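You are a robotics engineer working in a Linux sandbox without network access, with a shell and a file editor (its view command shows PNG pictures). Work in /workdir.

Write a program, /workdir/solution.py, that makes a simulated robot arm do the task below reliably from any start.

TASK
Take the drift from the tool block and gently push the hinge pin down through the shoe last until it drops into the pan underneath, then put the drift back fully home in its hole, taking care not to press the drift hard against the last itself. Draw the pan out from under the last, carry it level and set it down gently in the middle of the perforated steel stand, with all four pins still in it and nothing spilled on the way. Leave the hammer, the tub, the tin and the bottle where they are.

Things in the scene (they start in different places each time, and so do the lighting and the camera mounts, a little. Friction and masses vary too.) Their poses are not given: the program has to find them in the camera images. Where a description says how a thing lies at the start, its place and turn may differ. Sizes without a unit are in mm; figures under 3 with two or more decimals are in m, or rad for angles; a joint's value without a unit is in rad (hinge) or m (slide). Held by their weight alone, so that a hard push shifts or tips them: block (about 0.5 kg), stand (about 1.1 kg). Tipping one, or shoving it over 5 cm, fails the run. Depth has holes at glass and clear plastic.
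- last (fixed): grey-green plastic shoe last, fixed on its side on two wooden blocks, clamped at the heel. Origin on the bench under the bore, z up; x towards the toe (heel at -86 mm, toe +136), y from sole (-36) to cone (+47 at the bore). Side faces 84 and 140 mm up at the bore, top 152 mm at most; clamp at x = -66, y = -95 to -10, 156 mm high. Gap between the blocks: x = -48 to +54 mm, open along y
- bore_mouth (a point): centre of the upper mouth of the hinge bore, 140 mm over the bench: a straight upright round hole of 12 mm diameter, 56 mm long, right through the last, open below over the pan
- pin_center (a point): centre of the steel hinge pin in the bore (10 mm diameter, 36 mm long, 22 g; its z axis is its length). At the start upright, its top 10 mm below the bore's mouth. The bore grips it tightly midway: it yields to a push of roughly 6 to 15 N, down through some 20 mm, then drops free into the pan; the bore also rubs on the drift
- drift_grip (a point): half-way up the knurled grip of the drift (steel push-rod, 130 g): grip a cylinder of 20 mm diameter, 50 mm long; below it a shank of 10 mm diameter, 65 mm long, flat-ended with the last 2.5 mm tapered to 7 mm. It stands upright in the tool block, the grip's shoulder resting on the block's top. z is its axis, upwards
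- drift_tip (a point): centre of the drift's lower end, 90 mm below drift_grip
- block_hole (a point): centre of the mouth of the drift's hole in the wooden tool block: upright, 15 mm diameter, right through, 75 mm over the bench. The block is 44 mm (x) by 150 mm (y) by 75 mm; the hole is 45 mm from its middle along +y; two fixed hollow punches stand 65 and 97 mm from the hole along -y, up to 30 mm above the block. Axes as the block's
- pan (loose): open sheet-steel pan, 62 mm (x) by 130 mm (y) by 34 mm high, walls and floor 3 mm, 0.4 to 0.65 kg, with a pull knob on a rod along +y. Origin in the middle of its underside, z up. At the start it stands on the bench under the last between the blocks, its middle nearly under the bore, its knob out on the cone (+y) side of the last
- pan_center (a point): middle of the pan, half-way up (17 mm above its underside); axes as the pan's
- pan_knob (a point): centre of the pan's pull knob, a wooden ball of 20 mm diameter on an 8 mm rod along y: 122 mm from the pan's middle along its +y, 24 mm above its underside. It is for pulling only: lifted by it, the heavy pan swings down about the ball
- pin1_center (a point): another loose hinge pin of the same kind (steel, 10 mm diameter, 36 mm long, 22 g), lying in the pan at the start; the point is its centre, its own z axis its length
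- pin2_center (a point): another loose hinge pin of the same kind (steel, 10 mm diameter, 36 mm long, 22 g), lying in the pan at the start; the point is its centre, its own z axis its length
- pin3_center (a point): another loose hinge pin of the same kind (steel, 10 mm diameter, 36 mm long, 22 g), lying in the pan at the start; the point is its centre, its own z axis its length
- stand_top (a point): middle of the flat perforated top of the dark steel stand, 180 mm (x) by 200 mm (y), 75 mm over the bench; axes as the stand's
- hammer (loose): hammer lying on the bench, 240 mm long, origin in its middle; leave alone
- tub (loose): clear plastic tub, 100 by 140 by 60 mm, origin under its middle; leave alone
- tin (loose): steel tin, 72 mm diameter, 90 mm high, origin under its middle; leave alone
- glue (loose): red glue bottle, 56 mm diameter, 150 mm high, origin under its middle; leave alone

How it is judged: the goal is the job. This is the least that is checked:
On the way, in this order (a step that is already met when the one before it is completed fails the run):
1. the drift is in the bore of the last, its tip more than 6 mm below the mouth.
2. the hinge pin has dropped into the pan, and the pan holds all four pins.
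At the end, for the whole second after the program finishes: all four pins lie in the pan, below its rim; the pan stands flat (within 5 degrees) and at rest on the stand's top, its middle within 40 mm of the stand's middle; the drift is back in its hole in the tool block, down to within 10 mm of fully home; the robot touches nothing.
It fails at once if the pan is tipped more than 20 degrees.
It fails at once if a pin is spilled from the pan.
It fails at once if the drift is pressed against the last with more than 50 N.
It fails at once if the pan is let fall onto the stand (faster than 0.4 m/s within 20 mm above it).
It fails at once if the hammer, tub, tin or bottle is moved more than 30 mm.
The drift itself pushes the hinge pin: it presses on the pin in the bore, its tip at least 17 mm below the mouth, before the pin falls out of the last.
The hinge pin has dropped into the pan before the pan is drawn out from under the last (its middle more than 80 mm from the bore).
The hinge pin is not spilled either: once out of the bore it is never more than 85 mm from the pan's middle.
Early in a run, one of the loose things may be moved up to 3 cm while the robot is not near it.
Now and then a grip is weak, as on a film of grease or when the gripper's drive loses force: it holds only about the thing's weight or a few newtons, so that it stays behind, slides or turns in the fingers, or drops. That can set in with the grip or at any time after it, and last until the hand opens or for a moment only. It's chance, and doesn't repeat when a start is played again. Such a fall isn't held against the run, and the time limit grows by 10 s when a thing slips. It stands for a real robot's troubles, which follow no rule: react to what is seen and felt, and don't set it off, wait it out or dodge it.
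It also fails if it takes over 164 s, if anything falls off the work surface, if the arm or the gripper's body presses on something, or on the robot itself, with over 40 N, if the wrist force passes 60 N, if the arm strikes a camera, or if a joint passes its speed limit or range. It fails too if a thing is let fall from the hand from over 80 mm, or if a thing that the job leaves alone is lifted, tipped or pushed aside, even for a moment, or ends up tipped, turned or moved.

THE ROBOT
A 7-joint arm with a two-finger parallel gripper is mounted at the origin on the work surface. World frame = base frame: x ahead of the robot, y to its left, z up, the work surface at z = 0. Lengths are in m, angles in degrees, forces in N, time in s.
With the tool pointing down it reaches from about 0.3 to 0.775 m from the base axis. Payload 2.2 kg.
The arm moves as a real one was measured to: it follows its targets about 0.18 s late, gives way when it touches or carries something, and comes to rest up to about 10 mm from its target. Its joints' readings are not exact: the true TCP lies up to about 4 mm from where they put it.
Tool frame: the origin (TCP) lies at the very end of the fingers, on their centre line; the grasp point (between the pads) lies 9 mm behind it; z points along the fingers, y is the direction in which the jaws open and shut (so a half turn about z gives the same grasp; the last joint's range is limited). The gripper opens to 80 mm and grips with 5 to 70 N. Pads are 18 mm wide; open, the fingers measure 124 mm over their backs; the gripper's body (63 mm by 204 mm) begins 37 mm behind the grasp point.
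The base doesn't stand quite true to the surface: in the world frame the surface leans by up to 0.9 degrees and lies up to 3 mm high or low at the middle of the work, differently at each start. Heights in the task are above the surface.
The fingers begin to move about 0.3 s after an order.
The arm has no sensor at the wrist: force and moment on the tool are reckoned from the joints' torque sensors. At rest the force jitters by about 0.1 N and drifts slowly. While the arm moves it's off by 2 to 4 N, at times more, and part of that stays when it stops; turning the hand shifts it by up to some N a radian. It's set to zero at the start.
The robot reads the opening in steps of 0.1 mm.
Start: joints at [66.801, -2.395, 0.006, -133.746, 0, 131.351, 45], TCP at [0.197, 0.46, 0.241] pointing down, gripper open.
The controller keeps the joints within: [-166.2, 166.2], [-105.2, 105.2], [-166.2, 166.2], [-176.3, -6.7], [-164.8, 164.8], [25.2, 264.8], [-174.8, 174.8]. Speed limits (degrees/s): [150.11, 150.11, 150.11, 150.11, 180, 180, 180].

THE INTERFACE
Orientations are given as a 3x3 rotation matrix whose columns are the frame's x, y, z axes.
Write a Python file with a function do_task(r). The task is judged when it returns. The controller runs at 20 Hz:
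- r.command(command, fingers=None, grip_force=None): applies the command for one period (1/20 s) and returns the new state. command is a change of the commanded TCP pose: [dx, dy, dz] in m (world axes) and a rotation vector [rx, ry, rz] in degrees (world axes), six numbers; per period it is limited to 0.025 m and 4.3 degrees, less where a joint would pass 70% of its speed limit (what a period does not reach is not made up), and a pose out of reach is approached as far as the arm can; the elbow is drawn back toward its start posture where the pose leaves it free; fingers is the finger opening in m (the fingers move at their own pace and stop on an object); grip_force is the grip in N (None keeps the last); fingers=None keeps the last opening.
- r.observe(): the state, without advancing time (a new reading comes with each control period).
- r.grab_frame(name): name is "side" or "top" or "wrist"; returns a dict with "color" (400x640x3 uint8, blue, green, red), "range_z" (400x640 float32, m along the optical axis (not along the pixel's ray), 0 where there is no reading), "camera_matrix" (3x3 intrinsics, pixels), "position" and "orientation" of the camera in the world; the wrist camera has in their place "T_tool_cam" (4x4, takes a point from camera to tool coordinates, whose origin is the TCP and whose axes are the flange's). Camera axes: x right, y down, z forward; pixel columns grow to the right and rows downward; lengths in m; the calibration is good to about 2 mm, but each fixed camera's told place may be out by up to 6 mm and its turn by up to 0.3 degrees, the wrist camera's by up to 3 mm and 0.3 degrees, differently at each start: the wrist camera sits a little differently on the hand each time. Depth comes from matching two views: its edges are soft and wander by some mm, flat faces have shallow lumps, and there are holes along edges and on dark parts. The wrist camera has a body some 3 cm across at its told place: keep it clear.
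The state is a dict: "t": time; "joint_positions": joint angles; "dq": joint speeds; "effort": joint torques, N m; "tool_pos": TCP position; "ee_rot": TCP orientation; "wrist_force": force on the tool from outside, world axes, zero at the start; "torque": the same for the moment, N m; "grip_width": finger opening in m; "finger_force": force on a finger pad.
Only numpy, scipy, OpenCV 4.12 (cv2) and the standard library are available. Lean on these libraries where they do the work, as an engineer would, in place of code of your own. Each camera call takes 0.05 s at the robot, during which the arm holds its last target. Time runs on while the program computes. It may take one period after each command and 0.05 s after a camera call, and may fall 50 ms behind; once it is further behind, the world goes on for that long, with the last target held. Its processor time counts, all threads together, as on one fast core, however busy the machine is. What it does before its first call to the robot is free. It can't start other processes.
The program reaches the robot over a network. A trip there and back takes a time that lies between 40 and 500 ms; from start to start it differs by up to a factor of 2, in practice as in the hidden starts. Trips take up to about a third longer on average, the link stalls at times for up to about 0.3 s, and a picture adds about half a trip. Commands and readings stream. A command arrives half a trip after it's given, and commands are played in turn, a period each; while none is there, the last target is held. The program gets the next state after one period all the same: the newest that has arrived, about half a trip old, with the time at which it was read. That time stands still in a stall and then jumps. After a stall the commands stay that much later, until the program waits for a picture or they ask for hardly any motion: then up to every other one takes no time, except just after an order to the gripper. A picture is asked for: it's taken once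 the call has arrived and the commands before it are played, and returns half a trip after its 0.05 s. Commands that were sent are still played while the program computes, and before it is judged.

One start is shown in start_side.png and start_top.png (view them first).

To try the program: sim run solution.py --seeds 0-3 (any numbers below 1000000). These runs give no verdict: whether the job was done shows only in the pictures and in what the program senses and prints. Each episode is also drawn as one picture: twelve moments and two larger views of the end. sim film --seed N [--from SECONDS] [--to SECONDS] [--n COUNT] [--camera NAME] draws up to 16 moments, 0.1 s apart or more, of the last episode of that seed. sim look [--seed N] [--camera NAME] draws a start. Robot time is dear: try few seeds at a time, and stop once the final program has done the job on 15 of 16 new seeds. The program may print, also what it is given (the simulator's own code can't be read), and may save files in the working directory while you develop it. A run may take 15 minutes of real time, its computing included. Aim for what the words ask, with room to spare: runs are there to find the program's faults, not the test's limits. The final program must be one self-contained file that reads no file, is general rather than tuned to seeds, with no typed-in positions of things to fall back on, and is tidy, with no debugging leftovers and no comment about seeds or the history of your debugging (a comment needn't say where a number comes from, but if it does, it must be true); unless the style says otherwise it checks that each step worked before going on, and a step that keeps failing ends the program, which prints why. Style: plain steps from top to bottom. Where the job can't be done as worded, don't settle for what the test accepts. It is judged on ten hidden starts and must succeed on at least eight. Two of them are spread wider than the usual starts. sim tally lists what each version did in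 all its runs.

View /workdir/start_side.png

View /workdir/start_top.png

```bash
cd /workdir; ls -la; sim --help; sim run --help; sim look --help; sim film --help; nproc; python3 -c "import scipy,numpy,sys;print(scipy.__version__,numpy.__version__,sys.version)"; python3 -c "import matplotlib"
```

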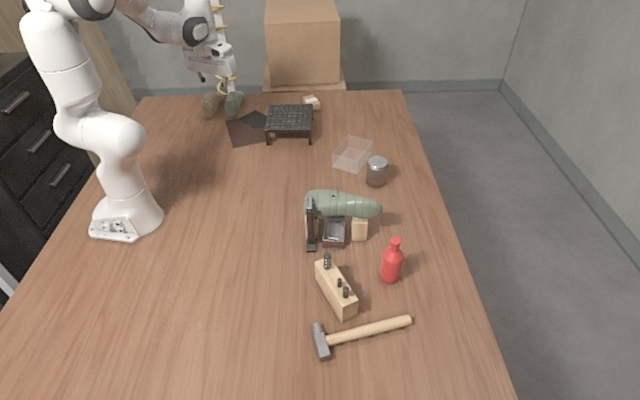

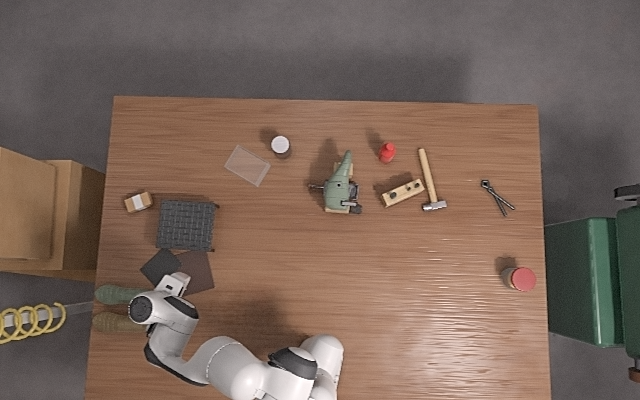

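```text
total 672
drwxr-xr-x  3 agent agent   4096 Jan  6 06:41 .
drwxr-xr-x 23 root  root    4096 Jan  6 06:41 ..
drwxr-xr-x  2 agent agent   4096 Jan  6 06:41 pics
-rw-r--r--  1 agent agent 317311 Jan  1  1970 start_side.png
-rw-r--r--  1 agent agent 356347 Jan  1  1970 start_top.png
usage: sim [-h] {run,look,film,tally} ...

positional arguments:
  {run,look,film,tally}

options:
  -h, --help            show this help message and exit
usage: sim run [-h] [--seeds SEEDS] [--film] program

positional arguments:
  program

options:
  -h, --help     show this help message and exit
  --seeds SEEDS
  --film
usage: sim look [-h] [--seed SEED] [--camera CAMERA]

options:
  -h, --help       show this help message and exit
  --seed SEED
  --camera CAMERA
usage: sim film [-h] [--seed SEED] [--from START] [--to STOP] [--n N]
                [--camera CAMERA]

options:
  -h, --help       show this help message and exit
  --seed SEED
  --from START
  --to STOP
  --n N
  --camera CAMERA
4
1.16.1 2.3.5 3.13.15 (main, Aug  5 2026, 12:25:43) [GCC 15.3.0]
Traceback (most recent call last):
  File "<string>", line 1, in <module>
    import matplotlib
ModuleNotFoundError: No module named 'matplotlib'
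```

```bash
cd /workdir; for s in 1 2 3 4 5 6; do sim look --seed $s --camera top; done; sim look --seed 1 --camera wrist;  sim look --seed 1 --camera side; ls pics; sim tally
```

```text
picture: /workdir/pics/look_1.png
picture: /workdir/pics/look_2.png
picture: /workdir/pics/look_3.png
picture: /workdir/pics/look_4.png
picture: /workdir/pics/look_5.png
picture: /workdir/pics/look_6.png
picture: /workdir/pics/look_7.png
picture: /workdir/pics/look_8.png
look_1.png
look_2.png
look_3.png
look_4.png
look_5.png
look_6.png
look_7.png
look_8.png
no runs yet
```

```bash
cd /workdir; python3 -c "
import cv2,numpy as np
im=[cv2.imread(f'pics/look_{i}.png') for i in range(1,9)]
print([i.shape for i in im])
cv2.imwrite('m.png',np.vstack([np.hstack(im[i:i+2]) for i in range(0,8,2)]))"
```

View /workdir/m.png

```text
[(400, 640, 3), (400, 640, 3), (400, 640, 3), (400, 640, 3), (400, 640, 3), (400, 640, 3), (400, 640, 3), (400, 640, 3)]
```

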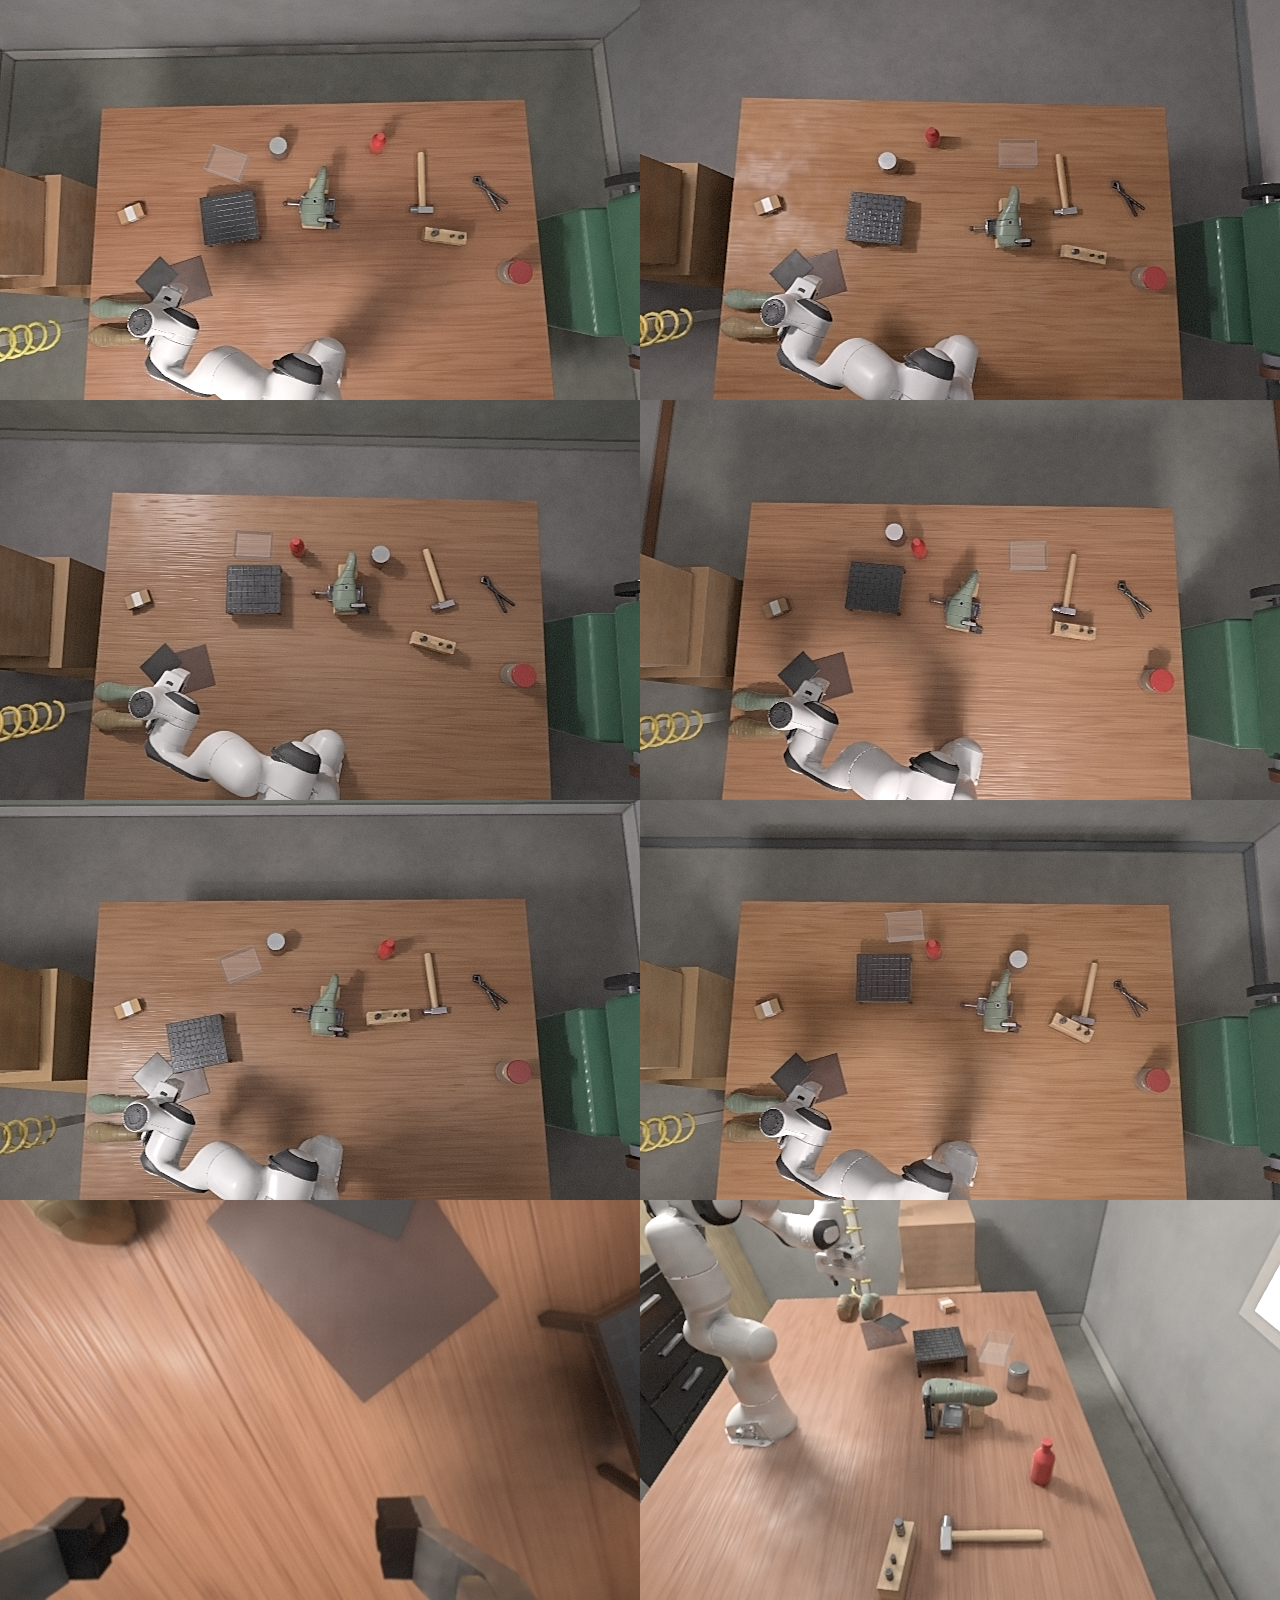

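```bash
cd /workdir; mkdir -p d; cat > e1.py <<'E'
import numpy as np, pickle, time
def do_task(r):
    np.set_printoptions(precision=4,suppress=True)
    s=r.observe(); print(s)
    out={}
    for n in ['top','side','wrist']:
        f=r.grab_frame(n); out[n]=f
        print(n,{k:v for k,v in f.items() if k not in('color','range_z')}, r.observe()['t'])
    pickle.dump(out,open('/workdir/d/e1_%d.pkl'%int(time.time()*1000%1e8),'wb'))
E
sim run e1.py --seeds 0-1; ls d
```

```text
seed 0: ran (3.88 s)
  peaks (forces smoothed over 0.04 s; joint_speed as a share of its limit): {'wrist_N': 0.04, 'joint_speed': 0.0}
  printed:
    {'t': 0.0, 'joint_positions': array([  66.7999,   -2.4483,    0.0082, -133.7094,   -0.    ,  131.3445,
             45.0025]), 'dq': array([-0.0894, -0.0363, -0.0704,  0.0013,  0.0674,  0.1435,  0.0024]), 'effort': array([ -0.1441, -26.5683,  -0.1179,  20.5412,   0.4654,   2.2132,
             0.1784]), 'tool_pos': array([0.197 , 0.4599, 0.2419]), 'ee_rot': array([[ 0.3939,  0.9192,  0.0006],
           [ 0.9192, -0.3939,  0.0013],
           [ 0.0015,  0.    , -1.    ]]), 'wrist_force': array([0., 0., 0.]), 'torque': array([-0.0043, -0.0028, -0.0064]), 'finger_force': 0.0, 'grip_width': 0.08046}
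    top {'camera_matrix': array([[466.3466,   0.    , 321.0735],
           [  0.    , 466.3466, 194.3917],
           [  0.    ,   0.    ,   1.    ]]), 'position': array([ 0.3189, -0.0406,  1.7615]), 'orientation': array([[-0.0073, -0.9866,  0.1632],
           [-0.9999,  0.0085,  0.0064],
           [-0.0077, -0.1632, -0.9866]])} 0.575
    side {'camera_matrix': array([[385.2078,   0.    , 320.0751],
           [  0.    , 385.2078, 195.0701],
           [  0.    ,   0.    ,   1.    ]]), 'position': array([ 0.5798, -0.8926,  0.8468]), 'orientation': array([[ 0.9999, -0.0027,  0.0124],
           [-0.0112, -0.6497,  0.7601],
           [ 0.006 , -0.7602, -0.6497]])} 1.475
    wrist {'camera_matrix': array([[336.8671,   0.    , 321.5567],
           [  0.    , 336.8671, 200.9412],
           [  0.    ,   0.    ,   1.    ]]), 'T_tool_cam': array([[ 0.0007, -0.9483, -0.3173,  0.0685],
           [ 1.    ,  0.0008, -0.    ,  0.0212],
           [ 0.0003, -0.3173,  0.9483, -0.092 ],
           [ 0.    ,  0.    ,  0.    ,  1.    ]])} 2.3167
seed 1: ran (3.38 s)
  peaks (forces smoothed over 0.04 s; joint_speed as a share of its limit): {'wrist_N': 0.04, 'joint_speed': 0.0}
  printed:
    {'t': 0.0, 'joint_positions': array([  66.8014,   -2.4466,    0.006 , -133.7108,    0.0004,  131.3488,
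             44.9995]), 'dq': array([-0.0769, -0.0353,  0.1107,  0.0999,  0.0677,  0.0776,  0.0402]), 'effort': array([ -0.3521, -26.2178,  -0.3128,  20.7426,   0.5195,   2.2565,
             0.1773]), 'tool_pos': array([0.197 , 0.4599, 0.2419]), 'ee_rot': array([[ 0.3938,  0.9192,  0.0006],
           [ 0.9192, -0.3938,  0.0014],
           [ 0.0015, -0.    , -1.    ]]), 'wrist_force': array([0., 0., 0.]), 'torque': array([ 0.0063, -0.0145,  0.0043]), 'finger_force': 0.0, 'grip_width': 0.08046}
    top {'camera_matrix': array([[466.3466,   0.    , 321.0735],
           [  0.    , 466.3466, 194.3917],
           [  0.    ,   0.    ,   1.    ]]), 'position': array([ 0.3231, -0.0138,  1.7832]), 'orientation': array([[-0.02  , -0.9874,  0.1567],
           [-0.9998,  0.0204,  0.0013],
           [-0.0045, -0.1567, -0.9876]])} 0.4583
    side {'camera_matrix': array([[385.2078,   0.    , 320.0751],
           [  0.    , 385.2078, 195.0701],
           [  0.    ,   0.    ,   1.    ]]), 'position': array([ 0.5899, -0.8705,  0.8663]), 'orientation': array([[ 0.9988, -0.0483,  0.0031],
           [-0.0345, -0.6651,  0.7459],
           [-0.034 , -0.7452, -0.666 ]])} 1.2083
    wrist {'camera_matrix': array([[336.8671,   0.    , 321.5567],
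           [  0.    , 336.8671, 200.9412],
           [  0.    ,   0.    ,   1.    ]]), 'T_tool_cam': array([[ 0.0007, -0.9483, -0.3173,  0.0685],
           [ 1.    ,  0.0008, -0.    ,  0.0212],
           [ 0.0003, -0.3173,  0.9483, -0.092 ],
           [ 0.    ,  0.    ,  0.    ,  1.    ]])} 1.8333
2 run
e1_17748906.pkl
e1_17751534.pkl
```

```bash
cd /workdir; cat > u.py <<'E'
import numpy as np, cv2, pickle, glob
np.set_printoptions(precision=4,suppress=True,linewidth=160)
def cloud(f,R=None,p=None):
    K=f['camera_matrix'];z=f['range_z']
    v,u=np.mgrid[:400,:640]
    P=np.dstack([(u-K[0,2])/K[0,0]*z,(v-K[1,2])/K[1,1]*z,z])
    if R is None: R,p=f['orientation'],f['position']
    return P@R.T+p
def hm(P,ok,lo=-.02,hi=.18):
    c=cv2.applyColorMap((np.clip((P[...,2]-lo)/(hi-lo),0,1)*255).astype('u1'),cv2.COLORMAP_TURBO); c[~ok]=0; return c
E
python3 -c "
from u import *
d=pickle.load(open(sorted(glob.glob('d/e1*'))[0],'rb'))
o=[]
for n in ['top','side']:
    f=d[n];P=cloud(f);h=hm(P,f['range_z']>0)
    sl=np.s_[110:290,130:480] if n=='top' else np.s_[90:370,200:450]
    a=[cv2.resize(x[sl],None,fx=3,fy=3,interpolation=cv2.INTER_NEAREST) for x in (f['color'],h)]
    cv2.imwrite(n+'.png',np.vstack(a) if n=='top' else np.hstack(a))
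"
```

View /workdir/top.png

View /workdir/side.png

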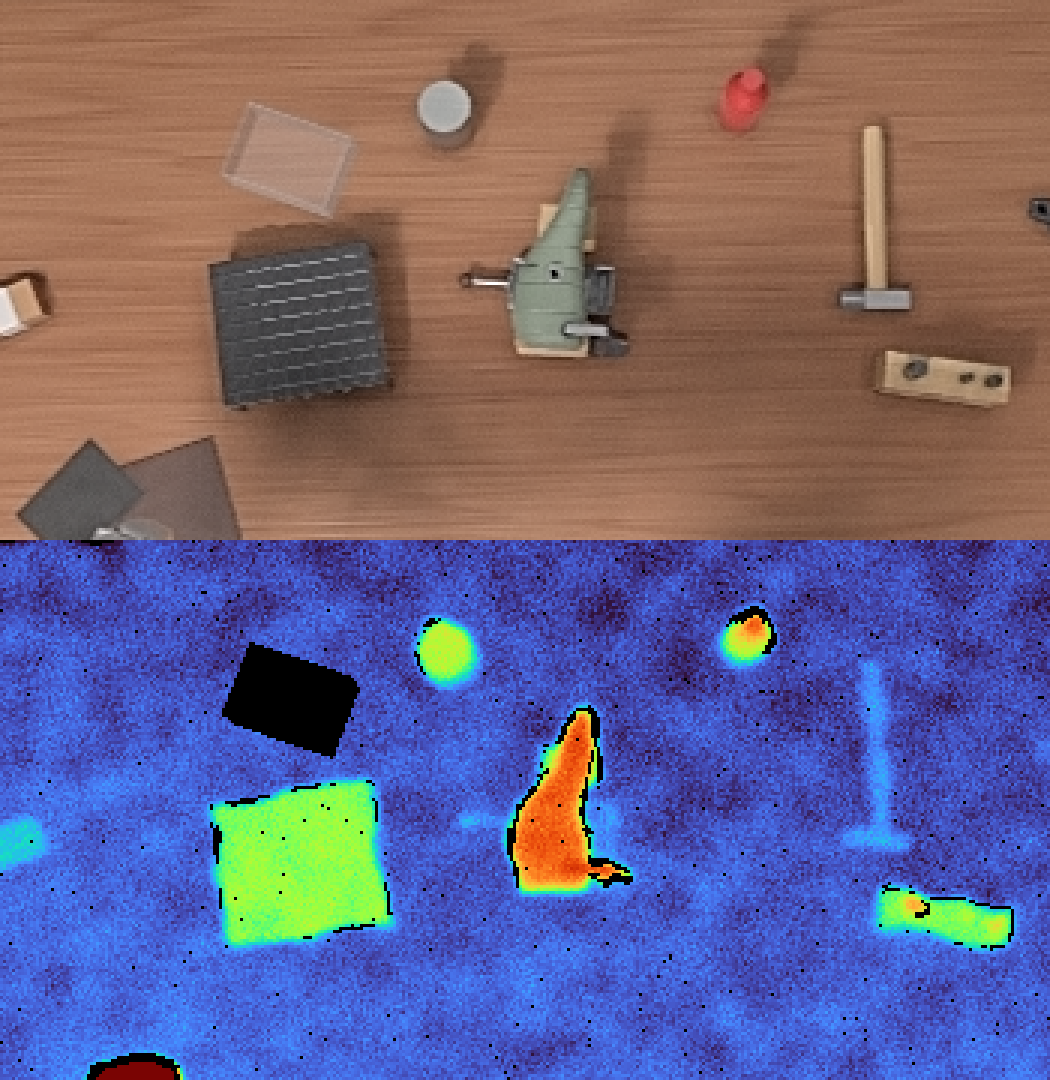

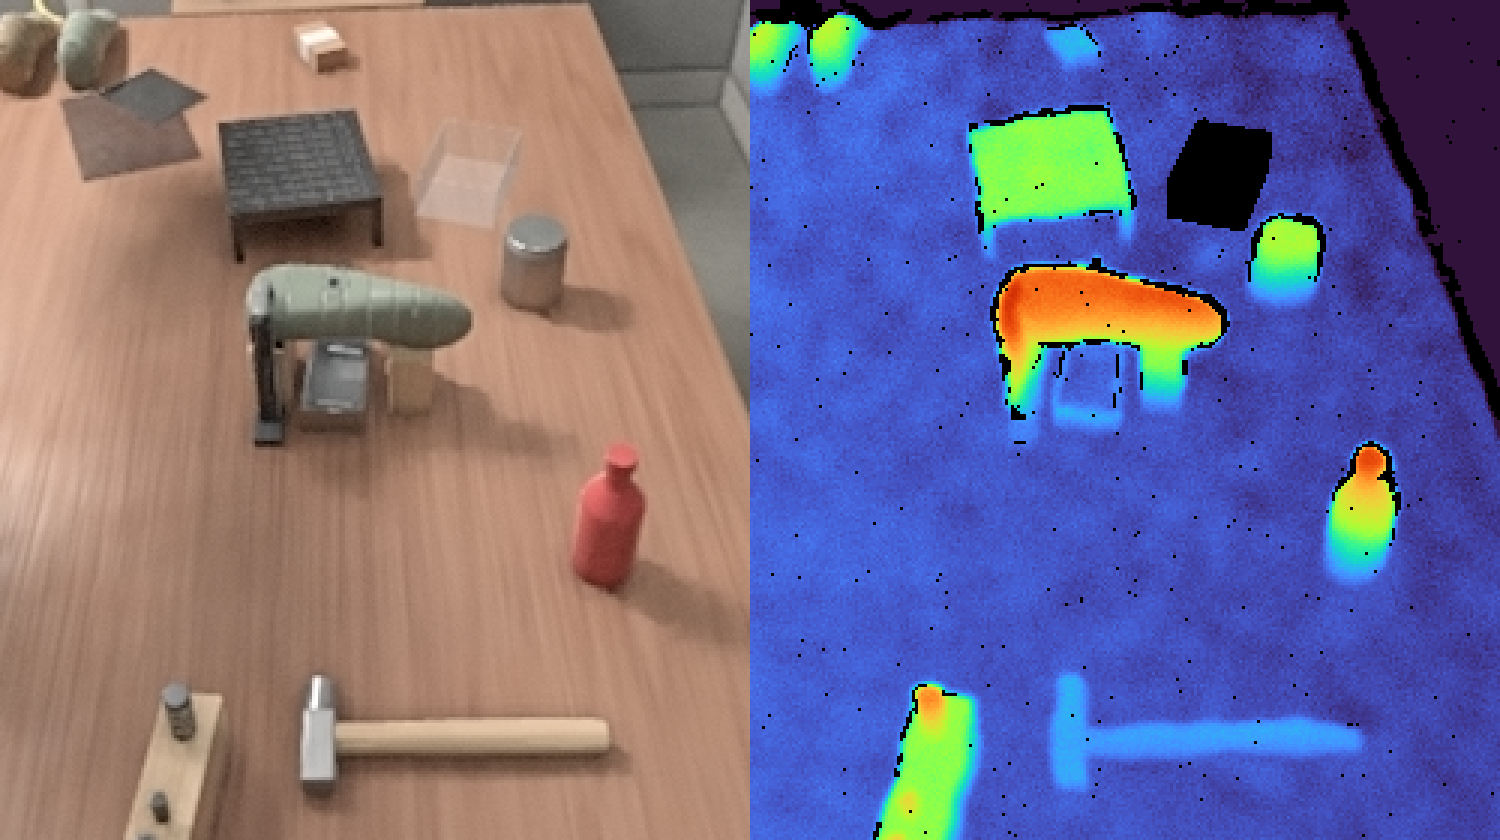

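```bash
cd /workdir; cat > e2.py <<'E'
import numpy as np, pickle, time, cv2
from scipy.spatial.transform import Rotation as Rot
def cloud(f,R=None,p=None):
    K=f['camera_matrix'];z=f['range_z']
    v,u=np.mgrid[:400,:640]
    P=np.dstack([(u-K[0,2])/K[0,0]*z,(v-K[1,2])/K[1,1]*z,z])
    if R is None: R,p=f['orientation'],f['position']
    return P@R.T+p
def down(a):
    c,s=np.cos(a),np.sin(a); return np.array([[c,s,0],[s,-c,0],[0,0,-1.]])
def do_task(r):
    np.set_printoptions(precision=4,suppress=True)
    s=r.observe(); out={'log':[],'fr':[]}
    cp=s['tool_pos'].copy(); cR=s['ee_rot'].copy()
    def step(p,R,**k):
        nonlocal cp,cR,s
        s=r.command(np.r_[p-cp,Rot.from_matrix(R@cR.T).as_rotvec(degrees=True)],**k); cp,cR=p.copy(),R.copy()
        out['log'].append((cp,cR,s))
    def move(p,R,v=.25):
        p=np.array(p);p0,R0=cp,cR; w=Rot.from_matrix(R@R0.T).as_rotvec()
        n=int(20*max(np.linalg.norm(p-p0)/v,np.linalg.norm(w)/.7,.3))+1
        for i in range(1,n+1):
            a=(1-np.cos(np.pi*i/n))/2; step(p0+a*(p-p0),Rot.from_rotvec(a*w).as_matrix()@R0)
    def wait(t,**k):
        for i in range(int(t*20)): step(cp,cR,**k)
    def snap(n):
        wait(.8); f=r.grab_frame('wrist'); wait(.05); f['s']=s; f['name']=n; out['fr'].append(f)
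        print(n,round(s['t'],2),(s['tool_pos']-cp)*1e3,Rot.from_matrix(s['ee_rot']@cR.T).as_rotvec(degrees=True),s['wrist_force'])
    f=r.grab_frame('top'); out['top']=f
    P=cloud(f); ok=(f['range_z']>0)&(P[...,0]>.28)&(P[...,0]<.85)&(P[...,1]>-.55)&(P[...,1]<.6)
    m=(ok&(P[...,2]>.05)&(P[...,2]<.18)).astype('u1')
    n,l=cv2.connectedComponents(m)
    for i in range(1,n):
        Q=P[l==i]
        if len(Q)<200: continue
        c,wh,a=cv2.minAreaRect(Q[:,:2].astype('f4')); h=np.median(Q[:,2]); print(np.array(c),np.array(wh),a,h)
        if h>.11 and max(wh)>.18: last=np.median(Q[:,:2],0)
        elif h<.1 and min(wh)>.15: stand=np.array(c)
        elif h<.1 and .13<max(wh)<.18 and min(wh)<.07: drift=np.median(Q[Q[:,2]>Q[:,2].max()-.012,:2],0)
    move([*stand,.3],down(np.pi/2)); snap('stand')
    move([last[0],last[1]+.12,.22],down(np.pi/2)); snap('knob')
    move([*last,.19],down(np.pi/2)); snap('last90')
    move([*last,.19],down(0)); snap('last0')
    move([*last,.19],down(-np.pi/2)); snap('last-90')
    move([*last,.24],down(0)); snap('last0h')
    for k in range(6):
        move(cp+[.001,0.001,0],cR); wait(.5)
    for k in range(6):
        move(cp-[.002,0.002,0],cR); wait(.5)
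    move([*drift,.22],down(0)); snap('drift')
    move([*drift,.16],down(0)); snap('driftlo')
    wait(1.2,fingers=.02); snap('f20')
    pickle.dump(out,open('/workdir/d/e2_%d.pkl'%int(time.time()%1e6),'wb'))
E
sim run e2.py --seeds 3; ls d
python3 -c "
from u import *
d=pickle.load(open(sorted(glob.glob('d/e2*'))[-1],'rb'))
o=[]
for f in d['fr']:
    s=f['s'];T=f['T_tool_cam'];P=cloud(f,s['ee_rot']@T[:3,:3],s['tool_pos']+s['ee_rot']@T[:3,3])
    o.append(np.hstack([f['color'],hm(P,f['range_z']>0)]))
cv2.imwrite('a.png',np.vstack(o[:4]));cv2.imwrite('b.png',np.vstack(o[5:]))
"
```

View /workdir/a.png

View /workdir/b.png

```text
seed 3: ran (40.2 s, 0.8 s of it while the program computed)
  peaks (forces smoothed over 0.04 s; joint_speed as a share of its limit): {'wrist_N': 2.63, 'joint_speed': 0.34}
  printed:
    [0.7562 0.0849] [0.0566 0.0621] 27.12653160095215 0.1004970492969195
    [ 0.734  -0.2282] [0.0608 0.0805] 64.53729248046875 0.07966950329886058
    [ 0.6164 -0.097 ] [0.2321 0.1276] 17.505001068115234 0.12823437187299214
    [0.5952 0.2488] [0.1854 0.2051] 2.1187350749969482 0.06918238637896745
    [ 0.4107 -0.4214] [0.152  0.0397] 76.48808288574219 0.06954798397498696
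    stand 4.68 [-4.4551 -1.5296 -1.1771] [ 0.01   -0.7386 -1.1491] [-2.5527 -0.7905 -0.5023]
    knob 7.22 [ 5.9126  1.8703 -2.3083] [ 0.0335  0.546  -1.2615] [-1.1602 -0.7917 -0.8508]
    last90 9.27 [-1.8096  1.6738  0.3346] [-0.0675  0.3597 -0.9069] [-1.4804  0.048  -1.4485]
    last0 13.14 [-2.0492  0.2224  0.1382] [0.0817 0.3405 0.8304] [-0.6038 -1.9643 -2.6832]
    last-90 17.06 [-2.0746  0.1824  0.0488] [0.1453 0.3387 0.8433] [-3.4609 -3.3085 -1.9207]
    last0h 20.84 [ 0.117   3.2539 -5.8821] [ 0.3059 -0.4742 -1.5318] [-0.7629 -1.7993 -1.7354]
    drift 33.92 [-2.8549  3.4616  2.5931] [-0.4691  0.8372 -0.8612] [-0.0463 -2.4014 -2.8875]
    driftlo 35.78 [-0.0642  0.7602 -2.2072] [-0.4163  1.0849 -0.8336] [ 0.3179 -3.2887 -0.5566]
    f20 38.5 [ 0.8651  1.7026 -2.6222] [ 0.1028  0.6164 -0.9144] [ 0.3927 -3.6183 -1.023 ]
seed 3 drawn, picture: /workdir/pics/film_3_3.png
1 run
e1_17748906.pkl
e1_17751534.pkl
e2_217876.pkl
```

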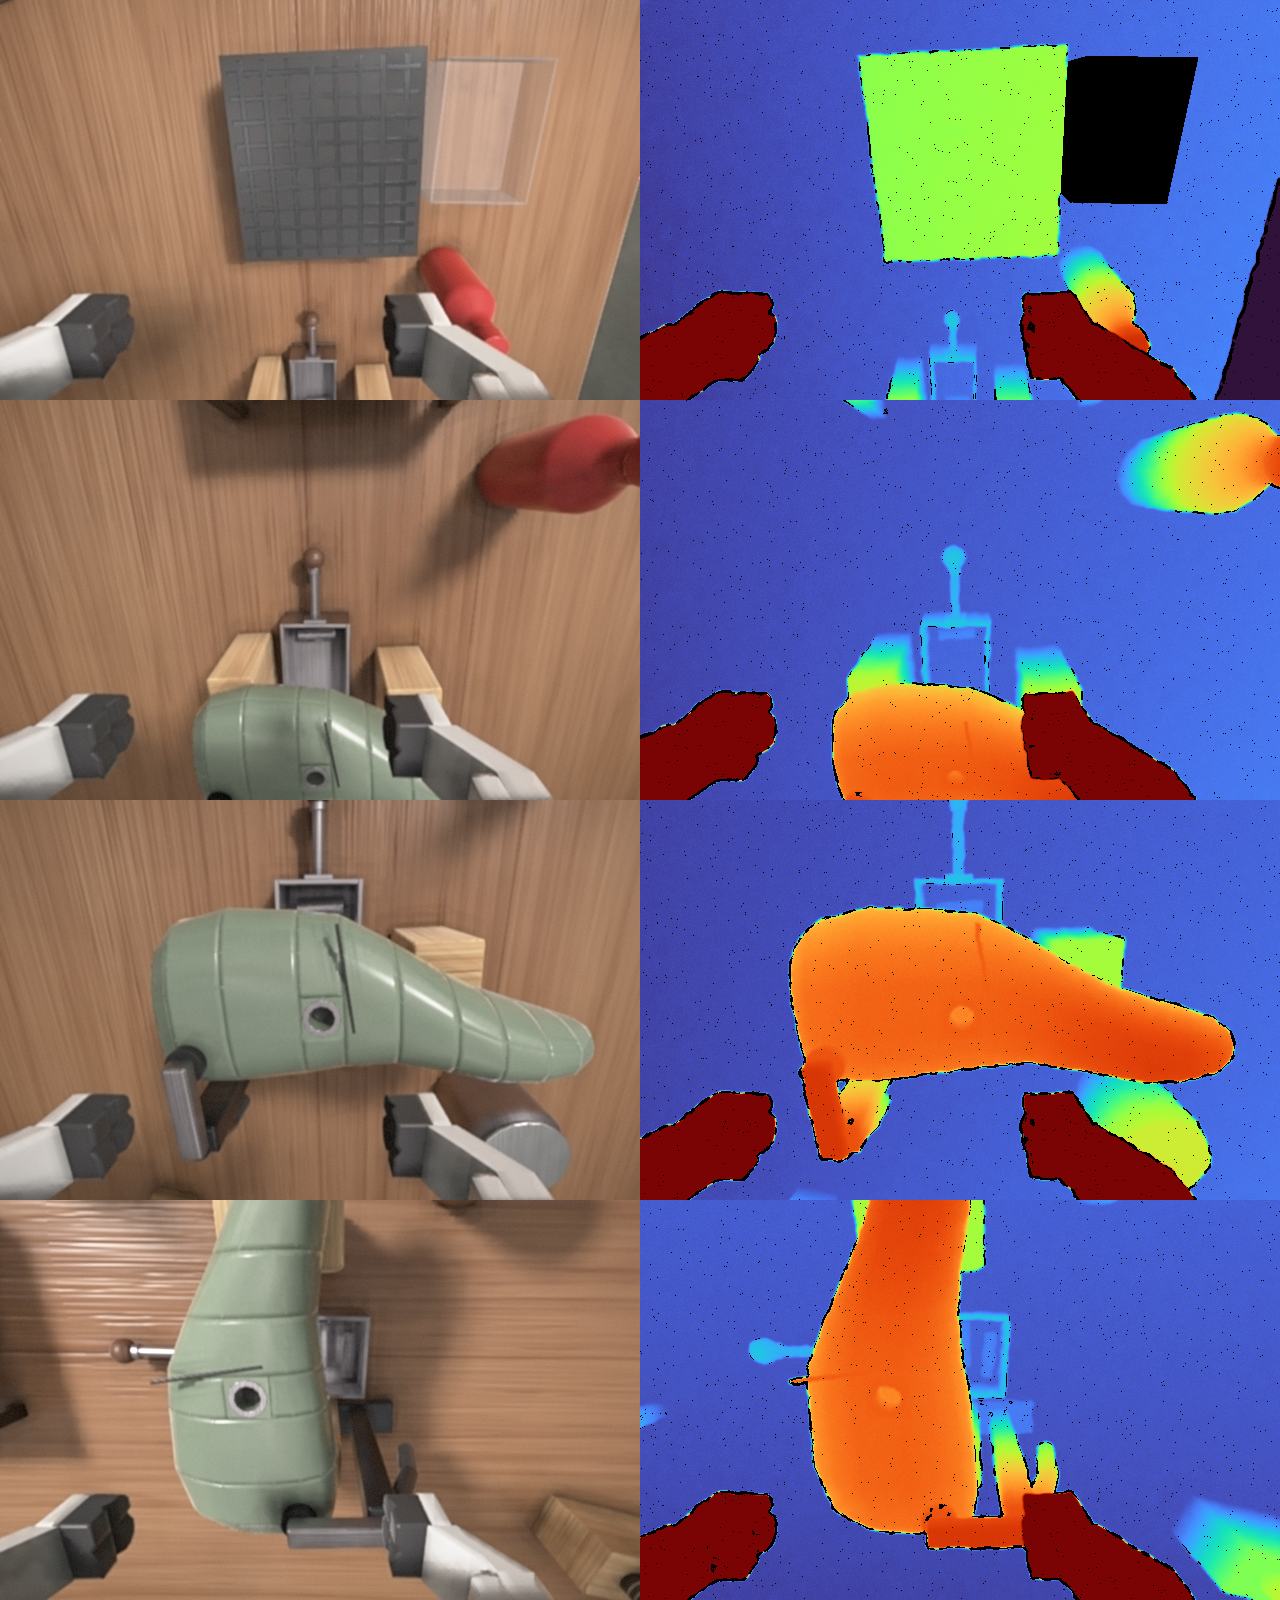

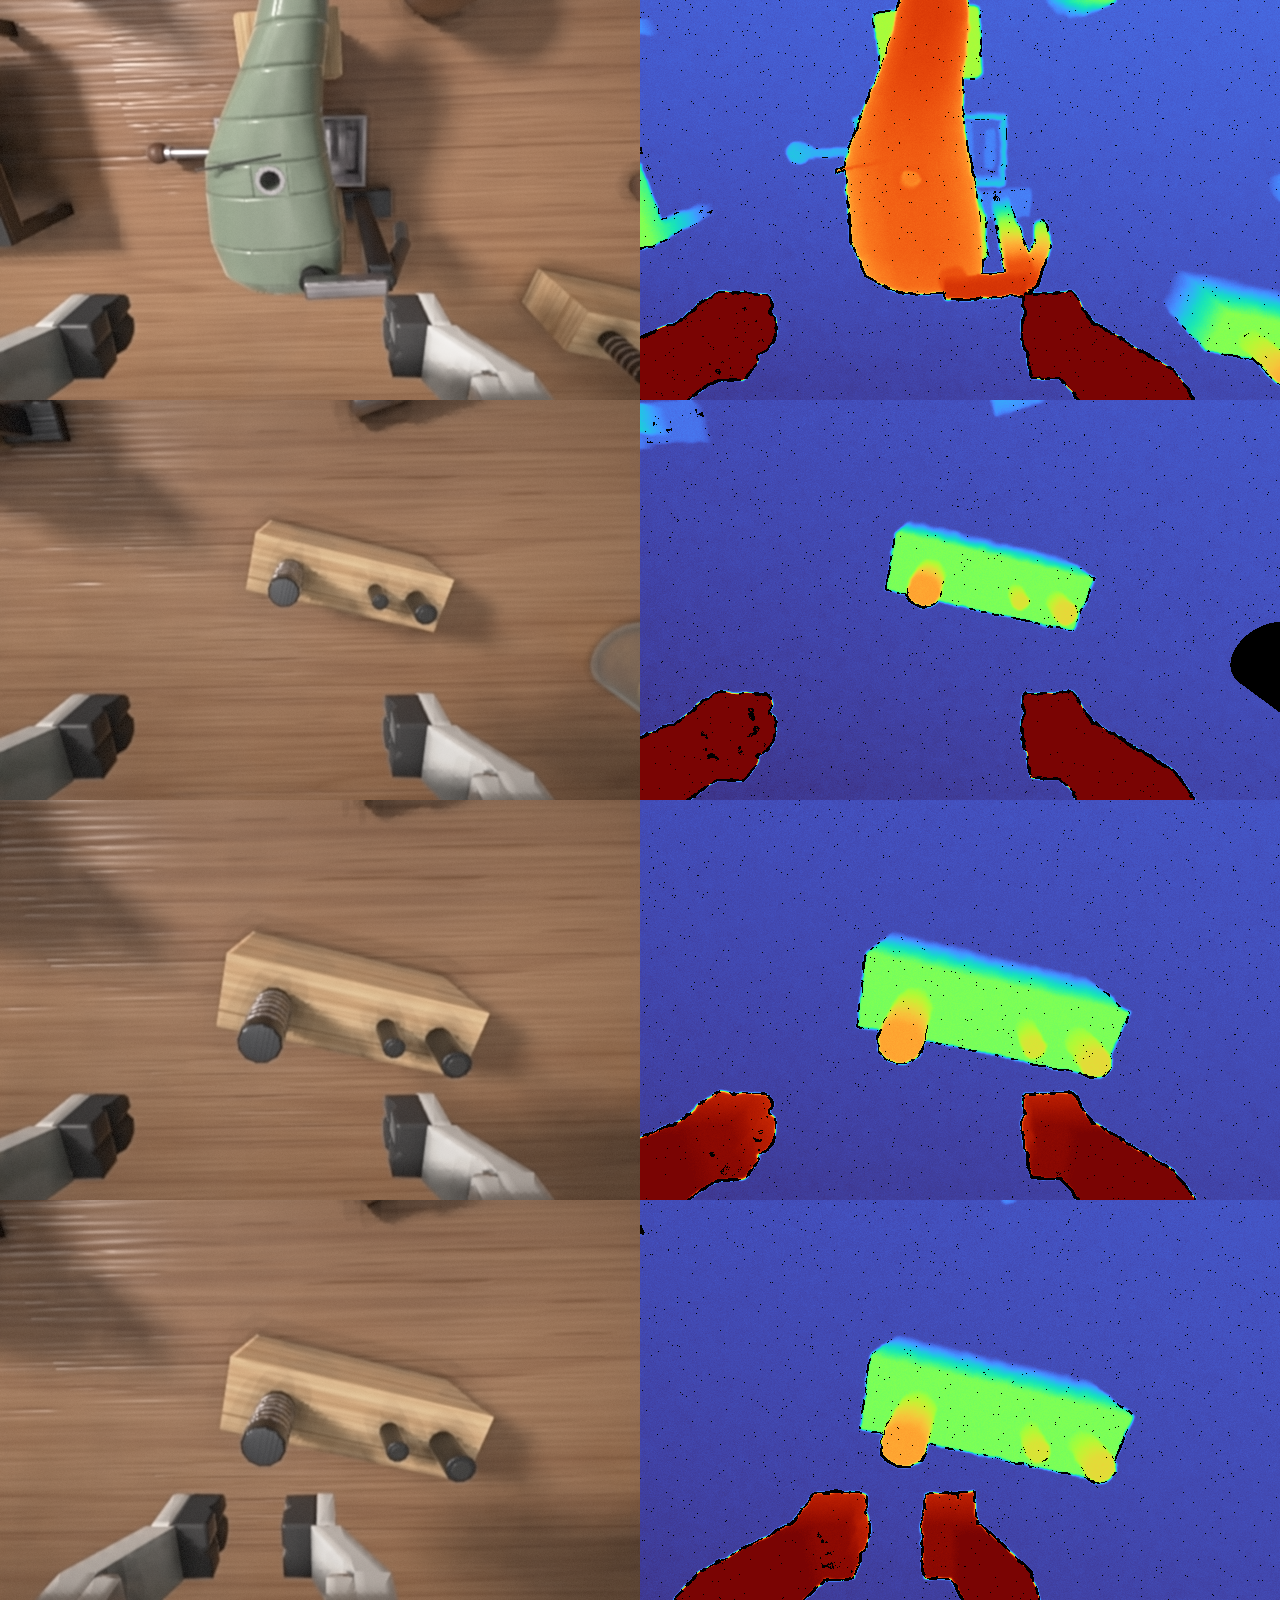

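```bash
cd /workdir; cat >> u.py <<'E'
def plot(series,fn,W=1400,H=220):
    ims=[]
    for name,t,ys in series:
        im=np.full((H,W,3),255,'u1'); ys=np.asarray(ys,float).reshape(len(t),-1); lo,hi=np.nanmin(ys),np.nanmax(ys)+1e-9; t=np.asarray(t)
        for g in np.linspace(lo,hi,5):
            y=int(H-10-(g-lo)/(hi-lo)*(H-25)); cv2.line(im,(0,y),(W,y),(220,220,220)); cv2.putText(im,'%.1f'%g,(0,y),0,.4,(0,0,0))
        st=max(1,int((t[-1]-t[0])/20))
        for g in range(int(t[0])+1,int(t[-1])+1,st):
            x=int(40+(g-t[0])/(t[-1]-t[0])*(W-50)); cv2.line(im,(x,0),(x,H),(220,220,220)); cv2.putText(im,str(g),(x,H-2),0,.4,(0,0,0))
        for k in range(ys.shape[1]):
            pts=np.c_[40+(t-t[0])/(t[-1]-t[0])*(W-50),H-10-(ys[:,k]-lo)/(hi-lo)*(H-25)].astype('i4')
            cv2.polylines(im,[pts],False,[(0,0,255),(0,160,0),(255,0,0),(160,160,255),(140,220,140),(255,170,170)][k%6],1,cv2.LINE_AA)
        cv2.putText(im,name,(60,14),0,.5,(0,0,0)); ims.append(im)
    cv2.imwrite(fn,np.vstack(ims))
def wcloud(f):
    s=f['s'];T=f['T_tool_cam'];return cloud(f,s['ee_rot']@T[:3,:3],s['tool_pos']+s['ee_rot']@T[:3,3])
E
python3 -c "
from u import *
from scipy.spatial.transform import Rotation as Rot
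d=pickle.load(open(sorted(glob.glob('d/e2*'))[-1],'rb'))
L=d['log'];t=np.array([l[2]['t'] for l in L]);c=np.array([l[0] for l in L]);p=np.array([l[2]['tool_pos'] for l in L]);F=np.array([l[2]['wrist_force'] for l in L])
m=(t>20)&(t<31)
e=np.array([Rot.from_matrix(l[2]['ee_rot']@l[1].T).as_rotvec(degrees=True) for l in L])
plot([('pos',t[m],np.c_[p[m]-c[m][0],c[m]-c[m][0]]*1e3),('err',t,np.clip((p-c)*1e3,-15,15)),('rot',t,np.clip(e,-2,2)),('F',t,F),('w',t,[l[2]['grip_width']*1e3 for l in L])],'a.png')
o=[]
for f,(u,v) in zip([d['fr'][i] for i in (2,3,5)],[(321,217),(247,198),(270,180)]):
    P=wcloud(f);sl=np.s_[v-30:v+30,u-30:u+30]
    o.append(np.vstack([cv2.resize(x[sl],None,fx=7,fy=7,interpolation=0) for x in (f['color'],hm(P,f['range_z']>0,.12,.145))]))
cv2.imwrite('b.png',np.hstack(o))
for f in d['fr']:
    P=wcloud(f);m=(f['range_z']>0)&(abs(P[...,2])<.015);Q=P[m][::20]
    for k in range(3):
        co=np.linalg.lstsq(np.c_[Q[:,:2]-[.55,0],np.ones(len(Q))],Q[:,2],rcond=None)[0];r=Q[:,2]-np.c_[Q[:,:2]-[.55,0],np.ones(len(Q))]@co;Q=Q[abs(r)<2.5*r.std()]
    print(f['name'],np.degrees(co[:2]),co[2]*1e3,r.std()*1e3)
"
```

View /workdir/a.png

View /workdir/b.png

```text
stand [ 1.4178 -0.1988] 0.960416056910854 0.8190879385786676
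knob [ 1.2738 -0.415 ] -0.7553264254159692 0.7270613242872954
last90 [ 1.1712 -0.4738] -2.3168036230478792 0.7064895242262603
last0 [ 1.1227 -0.152 ] -1.7546978494686303 0.7096966100262448
last-90 [ 1.4627 -0.1278] -1.7876347800631704 0.7002714207653008
last0h [ 1.1647 -0.3049] -1.5943415374117715 0.7413296863294555
drift [ 0.7171 -0.3995] -5.17392077250384 0.709090122109493
driftlo [ 0.8161 -0.3109] -4.580847819866591 0.6518348905083774
f20 [ 0.782  -0.3463] -4.779435722680816 0.6612777091024832
```

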